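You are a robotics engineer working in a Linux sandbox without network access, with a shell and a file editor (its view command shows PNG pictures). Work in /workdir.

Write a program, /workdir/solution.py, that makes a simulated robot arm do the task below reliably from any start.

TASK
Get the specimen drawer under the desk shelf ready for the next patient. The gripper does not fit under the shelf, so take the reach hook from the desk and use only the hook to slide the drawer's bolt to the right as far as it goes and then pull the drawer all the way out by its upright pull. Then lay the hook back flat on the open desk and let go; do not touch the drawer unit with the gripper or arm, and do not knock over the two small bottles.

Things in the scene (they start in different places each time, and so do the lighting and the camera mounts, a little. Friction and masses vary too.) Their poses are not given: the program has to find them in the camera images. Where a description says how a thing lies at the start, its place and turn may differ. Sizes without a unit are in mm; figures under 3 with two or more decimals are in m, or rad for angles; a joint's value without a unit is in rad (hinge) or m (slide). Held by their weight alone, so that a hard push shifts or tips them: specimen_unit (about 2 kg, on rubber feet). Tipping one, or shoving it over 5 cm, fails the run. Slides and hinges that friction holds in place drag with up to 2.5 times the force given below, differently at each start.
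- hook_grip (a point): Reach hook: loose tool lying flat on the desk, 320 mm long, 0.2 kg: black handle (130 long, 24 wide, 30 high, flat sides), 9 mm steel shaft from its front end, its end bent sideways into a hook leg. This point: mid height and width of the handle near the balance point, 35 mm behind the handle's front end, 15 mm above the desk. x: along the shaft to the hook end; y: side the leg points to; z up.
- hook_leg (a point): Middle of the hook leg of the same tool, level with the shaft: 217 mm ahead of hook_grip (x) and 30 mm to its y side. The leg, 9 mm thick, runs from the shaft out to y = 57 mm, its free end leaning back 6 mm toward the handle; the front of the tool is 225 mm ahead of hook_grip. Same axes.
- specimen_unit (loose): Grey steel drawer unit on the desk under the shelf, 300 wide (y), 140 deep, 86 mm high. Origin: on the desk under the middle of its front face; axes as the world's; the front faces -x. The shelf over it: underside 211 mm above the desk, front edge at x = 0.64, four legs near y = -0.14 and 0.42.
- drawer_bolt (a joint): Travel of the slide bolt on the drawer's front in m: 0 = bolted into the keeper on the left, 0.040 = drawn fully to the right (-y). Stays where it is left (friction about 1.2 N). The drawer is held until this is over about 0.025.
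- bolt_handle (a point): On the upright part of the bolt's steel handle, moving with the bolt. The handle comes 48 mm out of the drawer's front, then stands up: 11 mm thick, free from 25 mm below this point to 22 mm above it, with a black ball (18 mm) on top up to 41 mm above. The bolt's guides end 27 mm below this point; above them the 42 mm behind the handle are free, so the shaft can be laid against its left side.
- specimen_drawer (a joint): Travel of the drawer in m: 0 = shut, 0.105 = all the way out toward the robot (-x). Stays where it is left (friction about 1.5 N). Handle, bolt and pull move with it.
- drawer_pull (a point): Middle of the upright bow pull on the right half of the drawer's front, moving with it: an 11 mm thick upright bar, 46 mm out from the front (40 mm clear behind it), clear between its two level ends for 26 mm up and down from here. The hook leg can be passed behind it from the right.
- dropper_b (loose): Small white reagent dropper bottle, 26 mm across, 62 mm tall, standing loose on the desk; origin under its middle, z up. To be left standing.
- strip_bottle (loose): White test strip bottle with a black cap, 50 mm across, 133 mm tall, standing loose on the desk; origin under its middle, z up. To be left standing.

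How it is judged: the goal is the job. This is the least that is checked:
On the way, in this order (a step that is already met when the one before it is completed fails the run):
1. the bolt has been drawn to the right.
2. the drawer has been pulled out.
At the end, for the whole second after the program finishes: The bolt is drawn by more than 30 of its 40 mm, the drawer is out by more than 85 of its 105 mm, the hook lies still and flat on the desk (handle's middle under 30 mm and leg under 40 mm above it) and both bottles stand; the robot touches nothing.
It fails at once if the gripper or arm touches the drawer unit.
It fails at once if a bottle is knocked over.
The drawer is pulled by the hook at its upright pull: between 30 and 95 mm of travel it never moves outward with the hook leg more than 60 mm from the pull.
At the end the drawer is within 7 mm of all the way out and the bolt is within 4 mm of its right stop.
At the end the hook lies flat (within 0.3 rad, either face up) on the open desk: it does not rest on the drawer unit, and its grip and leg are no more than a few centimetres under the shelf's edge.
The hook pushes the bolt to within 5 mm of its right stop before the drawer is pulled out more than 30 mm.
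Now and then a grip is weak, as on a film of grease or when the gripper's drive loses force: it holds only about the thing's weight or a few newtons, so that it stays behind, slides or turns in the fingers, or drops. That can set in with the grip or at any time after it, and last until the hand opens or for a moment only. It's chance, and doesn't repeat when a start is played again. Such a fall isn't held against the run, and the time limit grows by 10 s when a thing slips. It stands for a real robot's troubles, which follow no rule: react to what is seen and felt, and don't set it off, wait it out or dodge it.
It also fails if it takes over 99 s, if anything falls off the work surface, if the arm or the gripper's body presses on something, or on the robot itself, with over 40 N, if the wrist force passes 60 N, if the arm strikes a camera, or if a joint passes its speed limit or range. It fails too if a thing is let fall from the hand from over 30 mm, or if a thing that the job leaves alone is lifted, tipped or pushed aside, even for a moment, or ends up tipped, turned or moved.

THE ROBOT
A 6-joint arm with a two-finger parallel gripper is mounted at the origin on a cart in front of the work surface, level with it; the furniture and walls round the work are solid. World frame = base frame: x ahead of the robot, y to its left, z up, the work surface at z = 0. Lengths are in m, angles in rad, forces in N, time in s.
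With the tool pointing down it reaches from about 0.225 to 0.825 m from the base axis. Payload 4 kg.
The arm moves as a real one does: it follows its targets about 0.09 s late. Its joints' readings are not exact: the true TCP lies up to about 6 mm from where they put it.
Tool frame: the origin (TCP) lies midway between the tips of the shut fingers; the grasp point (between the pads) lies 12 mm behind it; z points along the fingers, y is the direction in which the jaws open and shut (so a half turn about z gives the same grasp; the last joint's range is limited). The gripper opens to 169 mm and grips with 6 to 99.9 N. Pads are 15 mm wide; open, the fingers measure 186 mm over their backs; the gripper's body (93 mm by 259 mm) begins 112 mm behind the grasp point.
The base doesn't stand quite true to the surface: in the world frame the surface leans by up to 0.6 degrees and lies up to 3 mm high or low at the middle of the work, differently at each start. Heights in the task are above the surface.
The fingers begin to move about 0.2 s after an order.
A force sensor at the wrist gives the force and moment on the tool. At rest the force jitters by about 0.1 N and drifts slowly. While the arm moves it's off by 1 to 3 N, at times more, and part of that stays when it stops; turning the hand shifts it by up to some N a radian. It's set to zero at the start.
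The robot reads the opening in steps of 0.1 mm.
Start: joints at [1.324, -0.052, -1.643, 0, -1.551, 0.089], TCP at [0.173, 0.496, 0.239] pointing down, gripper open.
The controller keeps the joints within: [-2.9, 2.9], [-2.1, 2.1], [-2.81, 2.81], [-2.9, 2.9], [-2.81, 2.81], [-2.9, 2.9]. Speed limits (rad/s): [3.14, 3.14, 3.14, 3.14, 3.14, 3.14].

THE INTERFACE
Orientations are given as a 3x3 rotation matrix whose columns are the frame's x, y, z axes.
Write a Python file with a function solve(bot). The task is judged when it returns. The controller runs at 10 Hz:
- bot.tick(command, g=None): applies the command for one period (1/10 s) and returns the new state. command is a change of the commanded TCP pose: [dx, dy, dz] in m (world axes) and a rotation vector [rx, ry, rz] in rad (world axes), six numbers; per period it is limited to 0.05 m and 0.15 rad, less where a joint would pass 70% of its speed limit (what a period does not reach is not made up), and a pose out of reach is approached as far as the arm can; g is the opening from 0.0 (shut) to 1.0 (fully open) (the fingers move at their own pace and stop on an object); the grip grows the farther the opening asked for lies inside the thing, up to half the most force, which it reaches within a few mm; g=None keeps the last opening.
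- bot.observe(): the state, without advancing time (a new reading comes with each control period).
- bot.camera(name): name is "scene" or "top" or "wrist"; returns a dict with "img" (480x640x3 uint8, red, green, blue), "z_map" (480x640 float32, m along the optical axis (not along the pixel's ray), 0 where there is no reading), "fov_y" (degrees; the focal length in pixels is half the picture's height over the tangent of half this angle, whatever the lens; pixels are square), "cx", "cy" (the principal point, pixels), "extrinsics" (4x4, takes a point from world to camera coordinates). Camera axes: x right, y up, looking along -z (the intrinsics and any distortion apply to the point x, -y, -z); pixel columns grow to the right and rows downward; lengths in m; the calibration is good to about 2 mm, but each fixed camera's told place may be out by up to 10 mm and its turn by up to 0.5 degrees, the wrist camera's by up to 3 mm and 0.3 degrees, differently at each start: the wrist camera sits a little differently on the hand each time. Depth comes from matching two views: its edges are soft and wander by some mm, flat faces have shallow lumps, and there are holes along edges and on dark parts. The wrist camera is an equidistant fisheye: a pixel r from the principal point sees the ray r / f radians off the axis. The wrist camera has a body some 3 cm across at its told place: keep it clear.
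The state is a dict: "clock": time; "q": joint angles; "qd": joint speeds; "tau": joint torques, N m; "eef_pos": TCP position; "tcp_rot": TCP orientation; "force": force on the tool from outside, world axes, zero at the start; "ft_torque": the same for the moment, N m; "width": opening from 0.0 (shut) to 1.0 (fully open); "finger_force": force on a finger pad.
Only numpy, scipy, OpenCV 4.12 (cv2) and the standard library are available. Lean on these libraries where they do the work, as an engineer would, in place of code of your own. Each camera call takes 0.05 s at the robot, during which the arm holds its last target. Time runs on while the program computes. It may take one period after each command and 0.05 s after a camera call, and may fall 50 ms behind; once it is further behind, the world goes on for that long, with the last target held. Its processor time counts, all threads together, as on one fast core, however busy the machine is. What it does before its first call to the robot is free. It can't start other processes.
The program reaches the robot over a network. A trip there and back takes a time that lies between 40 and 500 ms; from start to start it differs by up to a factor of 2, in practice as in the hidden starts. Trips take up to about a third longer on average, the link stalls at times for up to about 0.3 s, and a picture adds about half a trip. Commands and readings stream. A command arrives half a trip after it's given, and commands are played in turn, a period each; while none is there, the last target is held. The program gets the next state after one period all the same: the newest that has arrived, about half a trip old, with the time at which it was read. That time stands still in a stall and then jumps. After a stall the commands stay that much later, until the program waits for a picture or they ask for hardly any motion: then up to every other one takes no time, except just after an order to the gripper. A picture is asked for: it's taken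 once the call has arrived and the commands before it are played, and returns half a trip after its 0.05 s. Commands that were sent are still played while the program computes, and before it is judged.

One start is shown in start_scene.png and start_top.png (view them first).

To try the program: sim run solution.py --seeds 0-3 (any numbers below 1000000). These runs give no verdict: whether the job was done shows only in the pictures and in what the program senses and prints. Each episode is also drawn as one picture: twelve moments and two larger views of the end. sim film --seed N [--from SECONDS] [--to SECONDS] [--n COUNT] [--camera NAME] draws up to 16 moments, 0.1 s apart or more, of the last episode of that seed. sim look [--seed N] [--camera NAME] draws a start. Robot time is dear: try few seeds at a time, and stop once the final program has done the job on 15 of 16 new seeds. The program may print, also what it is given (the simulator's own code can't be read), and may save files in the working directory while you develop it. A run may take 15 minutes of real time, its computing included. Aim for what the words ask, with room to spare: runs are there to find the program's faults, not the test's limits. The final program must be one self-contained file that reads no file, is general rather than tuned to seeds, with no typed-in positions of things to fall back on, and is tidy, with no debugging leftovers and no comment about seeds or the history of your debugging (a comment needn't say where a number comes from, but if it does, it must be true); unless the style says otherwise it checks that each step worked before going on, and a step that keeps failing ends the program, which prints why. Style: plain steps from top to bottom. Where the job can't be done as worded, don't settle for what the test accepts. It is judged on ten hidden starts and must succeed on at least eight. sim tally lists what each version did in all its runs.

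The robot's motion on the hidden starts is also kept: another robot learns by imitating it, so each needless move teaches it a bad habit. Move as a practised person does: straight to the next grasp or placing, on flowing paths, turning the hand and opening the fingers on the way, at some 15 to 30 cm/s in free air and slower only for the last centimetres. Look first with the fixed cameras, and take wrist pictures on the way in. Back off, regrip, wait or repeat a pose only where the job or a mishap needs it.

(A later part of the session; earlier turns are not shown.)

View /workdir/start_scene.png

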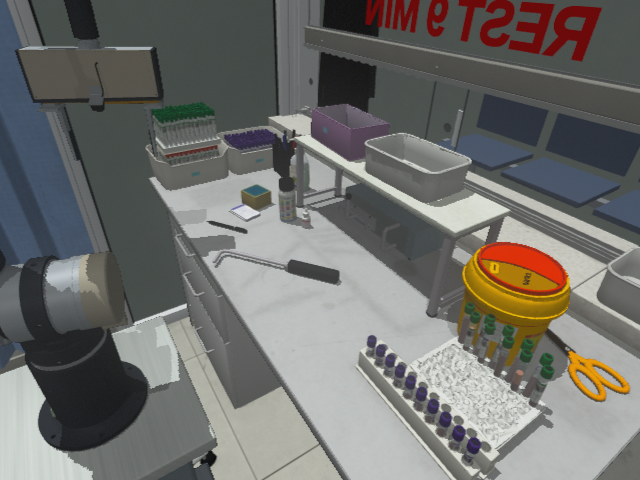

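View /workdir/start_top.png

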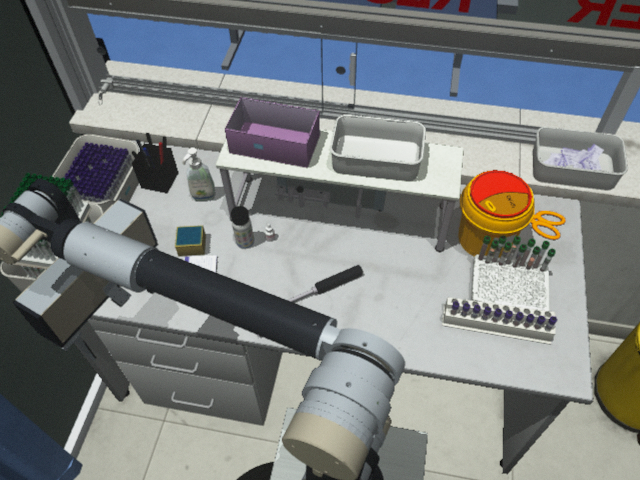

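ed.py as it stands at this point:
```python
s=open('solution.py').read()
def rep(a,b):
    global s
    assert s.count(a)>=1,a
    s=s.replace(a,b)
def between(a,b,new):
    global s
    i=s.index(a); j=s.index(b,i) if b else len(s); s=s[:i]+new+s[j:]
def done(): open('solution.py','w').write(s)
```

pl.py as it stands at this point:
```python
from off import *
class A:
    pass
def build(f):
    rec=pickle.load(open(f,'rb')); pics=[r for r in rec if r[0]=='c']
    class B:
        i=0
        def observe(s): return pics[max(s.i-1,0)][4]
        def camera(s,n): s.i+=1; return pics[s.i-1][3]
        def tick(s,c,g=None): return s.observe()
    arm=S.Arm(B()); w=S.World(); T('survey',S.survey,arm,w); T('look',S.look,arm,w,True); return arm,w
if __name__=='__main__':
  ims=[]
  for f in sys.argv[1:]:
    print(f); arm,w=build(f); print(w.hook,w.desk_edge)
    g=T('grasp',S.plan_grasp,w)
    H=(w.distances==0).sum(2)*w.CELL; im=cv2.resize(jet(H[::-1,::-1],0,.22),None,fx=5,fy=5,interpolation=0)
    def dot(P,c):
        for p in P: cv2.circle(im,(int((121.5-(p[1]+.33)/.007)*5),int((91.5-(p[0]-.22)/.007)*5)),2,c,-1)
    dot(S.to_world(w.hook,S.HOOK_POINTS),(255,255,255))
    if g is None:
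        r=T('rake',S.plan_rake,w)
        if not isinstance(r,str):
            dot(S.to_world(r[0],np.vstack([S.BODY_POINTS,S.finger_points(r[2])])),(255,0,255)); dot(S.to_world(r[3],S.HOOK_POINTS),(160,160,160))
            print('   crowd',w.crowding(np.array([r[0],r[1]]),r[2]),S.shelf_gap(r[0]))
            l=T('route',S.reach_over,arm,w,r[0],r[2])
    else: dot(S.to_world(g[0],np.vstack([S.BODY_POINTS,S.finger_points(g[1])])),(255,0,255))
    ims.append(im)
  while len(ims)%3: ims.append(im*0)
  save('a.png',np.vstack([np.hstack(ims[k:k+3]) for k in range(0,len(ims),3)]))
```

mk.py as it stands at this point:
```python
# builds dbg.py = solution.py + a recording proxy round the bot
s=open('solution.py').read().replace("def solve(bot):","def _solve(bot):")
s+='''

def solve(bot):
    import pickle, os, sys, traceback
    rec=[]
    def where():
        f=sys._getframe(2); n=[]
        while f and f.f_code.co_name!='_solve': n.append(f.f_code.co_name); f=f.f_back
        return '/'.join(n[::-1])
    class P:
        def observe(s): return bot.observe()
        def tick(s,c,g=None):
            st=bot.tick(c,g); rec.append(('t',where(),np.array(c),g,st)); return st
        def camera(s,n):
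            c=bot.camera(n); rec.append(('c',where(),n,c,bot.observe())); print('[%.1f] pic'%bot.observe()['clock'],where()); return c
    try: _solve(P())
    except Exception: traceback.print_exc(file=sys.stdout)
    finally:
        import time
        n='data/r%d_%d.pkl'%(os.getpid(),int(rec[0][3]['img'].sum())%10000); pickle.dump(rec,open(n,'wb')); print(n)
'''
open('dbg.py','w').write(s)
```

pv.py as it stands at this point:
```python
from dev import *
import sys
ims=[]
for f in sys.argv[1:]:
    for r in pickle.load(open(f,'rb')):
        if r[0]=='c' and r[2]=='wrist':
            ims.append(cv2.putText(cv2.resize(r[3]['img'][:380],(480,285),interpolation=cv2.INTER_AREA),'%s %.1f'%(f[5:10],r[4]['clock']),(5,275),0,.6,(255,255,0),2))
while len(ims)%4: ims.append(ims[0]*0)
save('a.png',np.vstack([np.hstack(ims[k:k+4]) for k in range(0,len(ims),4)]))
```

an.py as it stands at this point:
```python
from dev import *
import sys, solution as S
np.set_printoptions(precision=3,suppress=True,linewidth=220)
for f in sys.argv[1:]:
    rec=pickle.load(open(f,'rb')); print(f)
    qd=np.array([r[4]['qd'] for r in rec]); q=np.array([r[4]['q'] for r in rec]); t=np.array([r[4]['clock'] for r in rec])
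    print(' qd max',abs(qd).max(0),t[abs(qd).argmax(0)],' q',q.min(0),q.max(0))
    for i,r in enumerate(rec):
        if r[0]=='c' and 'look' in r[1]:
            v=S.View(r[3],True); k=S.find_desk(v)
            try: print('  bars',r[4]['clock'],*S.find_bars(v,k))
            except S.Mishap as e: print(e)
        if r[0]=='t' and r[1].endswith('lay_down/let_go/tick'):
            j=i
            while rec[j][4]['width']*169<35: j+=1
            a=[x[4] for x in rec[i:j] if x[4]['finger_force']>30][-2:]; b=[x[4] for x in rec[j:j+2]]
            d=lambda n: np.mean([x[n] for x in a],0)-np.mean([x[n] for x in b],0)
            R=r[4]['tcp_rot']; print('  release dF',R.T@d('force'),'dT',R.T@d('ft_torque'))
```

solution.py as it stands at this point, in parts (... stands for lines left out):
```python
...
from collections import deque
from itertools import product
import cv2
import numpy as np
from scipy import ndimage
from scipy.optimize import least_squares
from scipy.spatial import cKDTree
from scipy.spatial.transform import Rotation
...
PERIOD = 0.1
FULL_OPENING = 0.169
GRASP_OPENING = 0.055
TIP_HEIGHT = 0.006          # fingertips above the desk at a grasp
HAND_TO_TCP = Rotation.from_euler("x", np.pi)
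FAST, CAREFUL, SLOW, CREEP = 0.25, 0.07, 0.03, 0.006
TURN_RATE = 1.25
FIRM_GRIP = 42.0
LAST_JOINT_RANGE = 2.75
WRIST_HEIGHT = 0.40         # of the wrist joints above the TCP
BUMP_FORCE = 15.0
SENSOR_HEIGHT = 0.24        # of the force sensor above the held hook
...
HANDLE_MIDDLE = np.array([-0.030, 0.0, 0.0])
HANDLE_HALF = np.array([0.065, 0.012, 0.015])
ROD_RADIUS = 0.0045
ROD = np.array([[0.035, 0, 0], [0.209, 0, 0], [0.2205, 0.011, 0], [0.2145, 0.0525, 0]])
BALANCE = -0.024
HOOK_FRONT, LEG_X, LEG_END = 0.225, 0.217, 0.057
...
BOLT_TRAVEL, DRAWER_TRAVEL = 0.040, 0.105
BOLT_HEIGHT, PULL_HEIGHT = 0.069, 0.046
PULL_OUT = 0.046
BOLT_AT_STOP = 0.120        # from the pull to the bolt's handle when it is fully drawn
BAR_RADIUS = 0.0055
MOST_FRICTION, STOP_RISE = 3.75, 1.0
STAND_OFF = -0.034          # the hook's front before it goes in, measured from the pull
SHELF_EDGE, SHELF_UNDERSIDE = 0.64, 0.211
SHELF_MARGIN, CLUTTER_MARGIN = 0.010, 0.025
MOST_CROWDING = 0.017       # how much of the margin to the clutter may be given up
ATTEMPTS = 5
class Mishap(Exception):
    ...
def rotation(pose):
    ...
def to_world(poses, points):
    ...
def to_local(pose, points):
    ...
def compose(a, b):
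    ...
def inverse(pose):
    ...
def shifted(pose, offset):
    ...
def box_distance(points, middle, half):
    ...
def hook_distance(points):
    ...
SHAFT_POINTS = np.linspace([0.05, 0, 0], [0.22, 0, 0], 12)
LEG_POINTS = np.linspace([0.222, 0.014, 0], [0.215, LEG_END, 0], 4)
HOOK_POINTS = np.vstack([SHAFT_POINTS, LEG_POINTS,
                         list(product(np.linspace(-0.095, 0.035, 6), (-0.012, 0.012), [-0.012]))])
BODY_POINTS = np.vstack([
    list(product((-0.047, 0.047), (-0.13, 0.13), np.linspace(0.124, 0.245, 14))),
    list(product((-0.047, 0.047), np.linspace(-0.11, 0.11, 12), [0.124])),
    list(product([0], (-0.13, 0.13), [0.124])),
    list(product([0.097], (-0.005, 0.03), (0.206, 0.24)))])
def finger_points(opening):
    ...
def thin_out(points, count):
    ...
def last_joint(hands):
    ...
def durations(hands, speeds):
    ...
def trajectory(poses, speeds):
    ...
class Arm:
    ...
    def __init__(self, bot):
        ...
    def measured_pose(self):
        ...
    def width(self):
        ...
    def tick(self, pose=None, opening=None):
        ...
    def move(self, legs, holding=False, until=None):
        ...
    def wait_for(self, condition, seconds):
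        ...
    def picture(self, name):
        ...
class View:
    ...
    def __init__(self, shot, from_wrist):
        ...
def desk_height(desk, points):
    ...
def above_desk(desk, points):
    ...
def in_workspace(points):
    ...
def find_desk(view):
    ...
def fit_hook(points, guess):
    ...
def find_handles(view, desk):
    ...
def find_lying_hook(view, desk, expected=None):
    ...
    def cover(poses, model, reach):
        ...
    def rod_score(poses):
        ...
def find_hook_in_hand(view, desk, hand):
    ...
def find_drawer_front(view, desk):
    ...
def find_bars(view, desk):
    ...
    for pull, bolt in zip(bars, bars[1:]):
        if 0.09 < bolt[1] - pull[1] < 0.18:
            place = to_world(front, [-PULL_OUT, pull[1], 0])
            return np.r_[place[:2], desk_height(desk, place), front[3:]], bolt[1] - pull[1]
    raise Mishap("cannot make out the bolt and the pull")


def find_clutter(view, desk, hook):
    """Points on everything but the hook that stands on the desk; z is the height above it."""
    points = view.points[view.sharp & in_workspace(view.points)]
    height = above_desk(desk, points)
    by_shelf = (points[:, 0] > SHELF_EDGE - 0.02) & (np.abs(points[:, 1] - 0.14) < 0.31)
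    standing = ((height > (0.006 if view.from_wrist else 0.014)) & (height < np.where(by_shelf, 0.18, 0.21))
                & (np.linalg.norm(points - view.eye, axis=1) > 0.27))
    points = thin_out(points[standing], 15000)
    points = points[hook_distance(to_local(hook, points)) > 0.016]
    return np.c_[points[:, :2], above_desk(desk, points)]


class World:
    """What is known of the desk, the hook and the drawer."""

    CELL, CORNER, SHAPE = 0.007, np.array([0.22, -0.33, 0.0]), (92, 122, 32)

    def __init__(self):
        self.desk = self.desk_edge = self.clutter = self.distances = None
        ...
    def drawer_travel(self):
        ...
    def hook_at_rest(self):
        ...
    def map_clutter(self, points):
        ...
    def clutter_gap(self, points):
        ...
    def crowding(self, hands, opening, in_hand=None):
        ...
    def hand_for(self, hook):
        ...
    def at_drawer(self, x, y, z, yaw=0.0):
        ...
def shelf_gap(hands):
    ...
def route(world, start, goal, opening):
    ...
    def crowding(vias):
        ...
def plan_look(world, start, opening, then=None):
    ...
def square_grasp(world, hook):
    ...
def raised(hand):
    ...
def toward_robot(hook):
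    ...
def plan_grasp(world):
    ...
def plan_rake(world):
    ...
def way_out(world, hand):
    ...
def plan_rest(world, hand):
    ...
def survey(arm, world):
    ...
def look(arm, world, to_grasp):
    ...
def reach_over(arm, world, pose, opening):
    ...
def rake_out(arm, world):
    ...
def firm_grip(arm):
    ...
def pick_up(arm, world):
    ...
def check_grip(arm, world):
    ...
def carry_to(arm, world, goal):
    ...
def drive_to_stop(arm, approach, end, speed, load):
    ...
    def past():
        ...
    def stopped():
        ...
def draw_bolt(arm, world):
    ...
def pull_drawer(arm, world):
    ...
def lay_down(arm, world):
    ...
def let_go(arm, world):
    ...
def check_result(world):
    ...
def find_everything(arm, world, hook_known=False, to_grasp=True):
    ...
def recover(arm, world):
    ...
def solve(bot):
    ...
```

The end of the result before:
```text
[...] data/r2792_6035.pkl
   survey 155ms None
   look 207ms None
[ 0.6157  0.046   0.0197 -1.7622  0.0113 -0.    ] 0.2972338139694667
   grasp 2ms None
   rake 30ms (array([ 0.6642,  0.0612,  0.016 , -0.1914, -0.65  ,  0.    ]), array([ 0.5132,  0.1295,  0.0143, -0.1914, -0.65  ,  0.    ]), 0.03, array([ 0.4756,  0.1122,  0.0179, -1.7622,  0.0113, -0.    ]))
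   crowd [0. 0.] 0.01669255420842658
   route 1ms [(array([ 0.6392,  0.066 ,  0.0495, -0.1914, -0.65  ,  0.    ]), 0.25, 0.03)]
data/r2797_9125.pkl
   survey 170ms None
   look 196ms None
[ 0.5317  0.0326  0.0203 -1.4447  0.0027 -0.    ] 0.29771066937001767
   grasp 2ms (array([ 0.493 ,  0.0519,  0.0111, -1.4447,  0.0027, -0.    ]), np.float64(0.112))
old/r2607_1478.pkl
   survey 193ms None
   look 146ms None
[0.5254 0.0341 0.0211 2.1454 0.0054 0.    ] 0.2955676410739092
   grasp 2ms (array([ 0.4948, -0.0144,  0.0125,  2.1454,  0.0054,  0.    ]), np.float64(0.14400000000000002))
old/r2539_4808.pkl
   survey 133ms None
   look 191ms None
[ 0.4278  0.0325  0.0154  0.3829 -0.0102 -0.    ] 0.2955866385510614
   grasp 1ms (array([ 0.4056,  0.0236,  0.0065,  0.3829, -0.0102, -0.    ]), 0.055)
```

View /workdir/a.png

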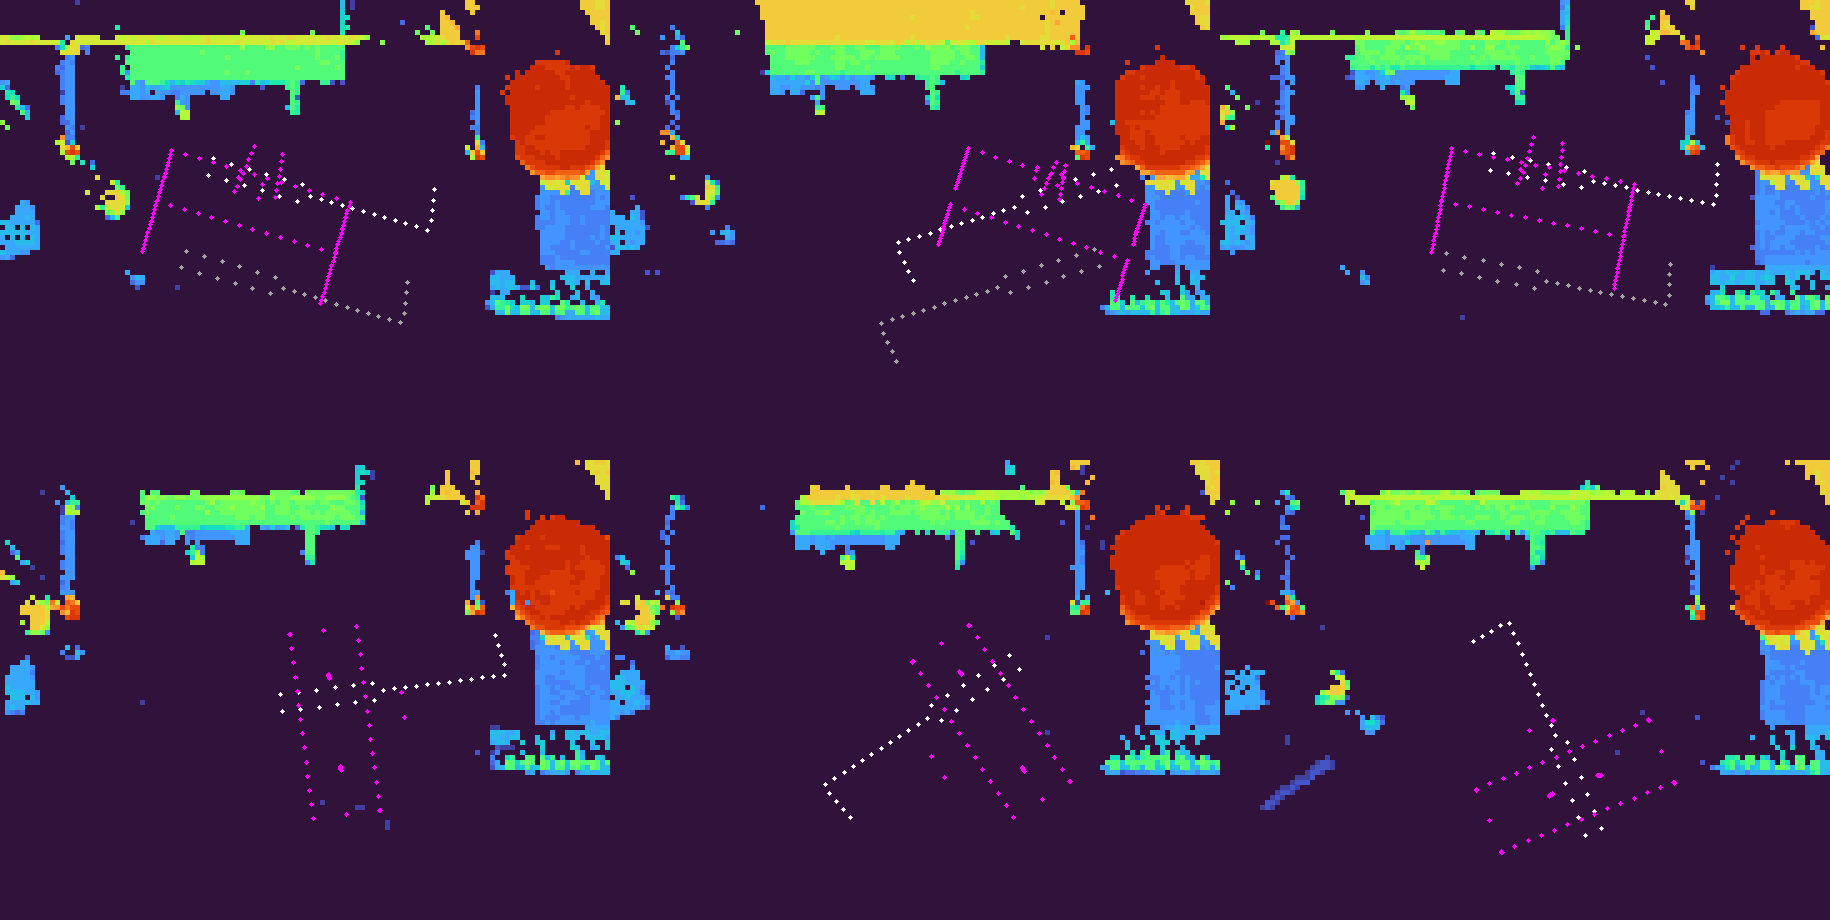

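```bash
cd /workdir; python3 - <<'E'
from ed import *
between("def find_clutter","class World",'''def find_clutter(view, desk, hook):
    """Points on everything but the hook that stands on the desk; z is the height above it."""
    x, y, height = view.points[..., 0], view.points[..., 1], above_desk(desk, view.points)
    by_shelf = (x > SHELF_EDGE - 0.02) & (np.abs(y - 0.14) < 0.31)
    standing = (view.sharp & in_workspace(view.points)
                & (height > (0.006 if view.from_wrist else 0.014)) & (height < np.where(by_shelf, 0.18, 0.21)))
    _, labels, stats, _ = cv2.connectedComponentsWithStats(standing.astype(np.uint8))
    points = thin_out(view.points[standing & (stats[labels, cv2.CC_STAT_AREA] > (40 if view.from_wrist else 8))], 25000)
    off_the_hand = np.linalg.norm(points - view.eye, axis=1) > 0.28
    points = points[off_the_hand & (hook_distance(to_local(hook, points)) > 0.02)]
    return np.c_[points[:, :2], above_desk(desk, points)]


''')
done()
E
export OMP_NUM_THREADS=1 OPENBLAS_NUM_THREADS=1; python3 pl.py data/r* old/r2607* old/r2539* | grep -E "look|survey"; cp a.png b.png; mv data/r* old/; python3 mk.py; sim run dbg.py --seeds 13,20,93,4; python3 pv.py data/r*; python3 an.py data/r* 2>&1| grep -v bars
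```

View /workdir/b.png

View /workdir/a.png

```text
   survey 165ms None
   look 193ms None
   survey 124ms None
   look 188ms None
   survey 158ms None
   look 214ms None
   survey 169ms None
   look 224ms None
   survey 123ms None
   look 138ms None
   survey 100ms None
   look 167ms None
seed 13: ran (30.76 s, 0.26 s of it while the program computed)
  peaks (forces smoothed over 0.04 s; joint_speed as a share of its limit): {'wrist_N': 7.68, 'joint_speed': 0.52}
  printed:
    [0.3] pic find_everything/survey/picture
    [3.2] pic find_everything/look/picture
    [9.3] pic pick_up/rake_out/picture
    raked [ 0.0247 -0.0044  0.0073 -0.0007  0.0006  0.    ] [ 0.649  0.145  0.018 -0.281 -0.65   0.   ] [ 0.509  0.186  0.018 -0.281 -0.65   0.   ]
    grasp [ 0.472  0.196  0.013 -1.853  0.002  0.   ] 0.055
    [13.8] pic draw_bolt/carry_to/check_grip/picture
    in hand [ 0.0242 -0.0014  0.0062  0.002  -0.0007  0.    ] 0.0236
    stop True 0.002 3.66 2.31
    [19.8] pic pull_drawer/carry_to/check_grip/picture
    in hand [ 0.0243 -0.0008  0.0072 -0.0051  0.0006 -0.0001] 0.0236
    stop True -0.003 4.22 2.93
    [29.3] pic find_everything/look/picture
    seen: bolt drawn 41 mm, drawer out 109 mm
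    done
    data/r2967_9270.pkl
seed 20: ran (20.59 s, 0.64 s of it while the program computed)
  peaks (forces smoothed over 0.04 s; joint_speed as a share of its limit): {'wrist_N': 5.43, 'joint_speed': 0.69}
  printed:
    [0.3] pic find_everything/survey/picture
    [3.6] pic find_everything/look/picture
    [10.5] pic pick_up/rake_out/picture
    raked [-0.0115  0.0045  0.007   0.7009  0.0075  0.    ] [ 0.63  -0.111  0.019 -0.307 -0.5    0.   ] [ 0.507 -0.09   0.017 -0.307 -0.5    0.   ]
    mishap: the hook points at the robot, and the wrist cannot turn that far
    [10.9] pic recover/find_everything/survey/picture
    [12.6] pic recover/find_everything/look/picture
    mishap: the hook points at the robot, and the wrist cannot turn that far
    [13.1] pic recover/find_everything/survey/picture
    [14.3] pic recover/find_everything/look/picture
    mishap: the hook points at the robot, and the wrist cannot turn that far
    [14.8] pic recover/find_everything/survey/picture
    [15.9] pic recover/find_everything/look/picture
    mishap: the hook points at the robot, and the wrist cannot turn that far
    [16.3] pic recover/find_everything/survey/picture
    [17.6] pic recover/find_everything/look/picture
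    mishap: the hook points at the robot, and the wrist cannot turn that far
    [18.0] pic recover/find_everything/survey/picture
    [19.1] pic recover/find_everything/look/picture
    stopping: not done after 5 attempts
    data/r2968_9171.pkl
seed 93: ran (32.15 s, 0.27 s of it while the program computed)
  peaks (forces smoothed over 0.04 s; joint_speed as a share of its limit): {'wrist_N': 7.7, 'joint_speed': 0.42}
  printed:
    [0.3] pic find_everything/survey/picture
    [3.2] pic find_everything/look/picture
    [9.6] pic pick_up/rake_out/picture
    raked [ 0.0312 -0.0086  0.0061 -0.002  -0.006  -0.0001] [ 0.664  0.06   0.016 -0.189 -0.65   0.   ] [ 0.513  0.128  0.014 -0.189 -0.65   0.   ]
    grasp [ 0.47   0.129  0.009 -1.762  0.007 -0.   ] 0.055
    [14.0] pic draw_bolt/carry_to/check_grip/picture
    in hand [ 0.0236 -0.0015  0.006  -0.0132 -0.0013  0.0003] 0.0236
    stop True 0.0057 3.9 2.76
    [20.6] pic pull_drawer/carry_to/check_grip/picture
    in hand [ 0.0246 -0.0007  0.0062 -0.005  -0.002  -0.    ] 0.0236
    stop True 0.0001 4.24 3.01
    [30.7] pic find_everything/look/picture
    seen: bolt drawn 41 mm, drawer out 109 mm
    done
    data/r2969_6035.pkl
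seed 4: ran (26.21 s, 0.23 s of it while the program computed)
  peaks (forces smoothed over 0.04 s; joint_speed as a share of its limit): {'wrist_N': 10.5, 'joint_speed': 0.63}
  printed:
    [0.3] pic find_everything/survey/picture
    [3.0] pic find_everything/look/picture
    grasp [ 0.495 -0.015  0.012  2.141  0.004  0.   ] 0.144
    [8.8] pic draw_bolt/carry_to/check_grip/picture
    in hand [0.0213 0.     0.006  0.0213 0.0012 0.    ] 0.0236
    stop True 0.0043 2.86 1.32
    [14.9] pic pull_drawer/carry_to/check_grip/picture
    in hand [ 0.0216 -0.0004  0.007   0.023   0.0009 -0.    ] 0.0236
    stop True -0.001 5.31 2.27
    [24.8] pic find_everything/look/picture
    seen: bolt drawn 41 mm, drawer out 105 mm
    done
    data/r2971_1478.pkl
seed 4 drawn, picture: /workdir/pics/film_24_4.png
seed 13 drawn, picture: /workdir/pics/film_24_13.png
seed 20 drawn, picture: /workdir/pics/film_24_20.png
seed 93 drawn, picture: /workdir/pics/film_24_93.png
4 run
data/r2967_9270.pkl
 qd max [1.012 1.598 0.755 0.853 0.584 1.439] [28.708 28.708 28.708 28.708  7.658  2.592]  q [ 0.162 -1.224 -2.666 -0.895 -1.549  0.088] [ 1.325  0.11  -1.645  0.086 -0.604  2.332]
  release dF [0.045 0.028 2.709] dT [ 0.014 -0.014  0.002]
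data/r2968_9171.pkl
 qd max [1.009 1.86  1.016 0.988 0.64  2.171] [ 3.075 12.05  12.05   8.475 17.008  8.575]  q [-0.288 -1.041 -2.545 -0.343 -1.549 -2.092] [ 1.322 -0.05  -1.645  0.244 -0.539  0.531]
data/r2969_6035.pkl
 qd max [0.553 0.654 0.737 0.71  0.673 1.304] [ 4.067  4.2    8.033  2.625  7.983 27.342]  q [ 0.138 -0.822 -2.548 -0.853 -1.549 -1.148] [ 1.324  0.14  -1.645  0.044 -0.423  2.115]
  release dF [0.145 0.037 1.71 ] dT [-0.007 -0.    -0.006]
data/r2971_1478.pkl
 qd max [0.823 0.972 0.525 0.498 0.24  1.943] [3.842 3.842 1.067 3.708 2.608 3.842]  q [-0.024 -0.798 -2.387 -0.168 -1.549 -2.077] [ 1.325  0.06  -1.645  0.053 -1.109  0.536]
  release dF [0.335 0.137 2.179] dT [ 0.005 -0.013  0.003]
```

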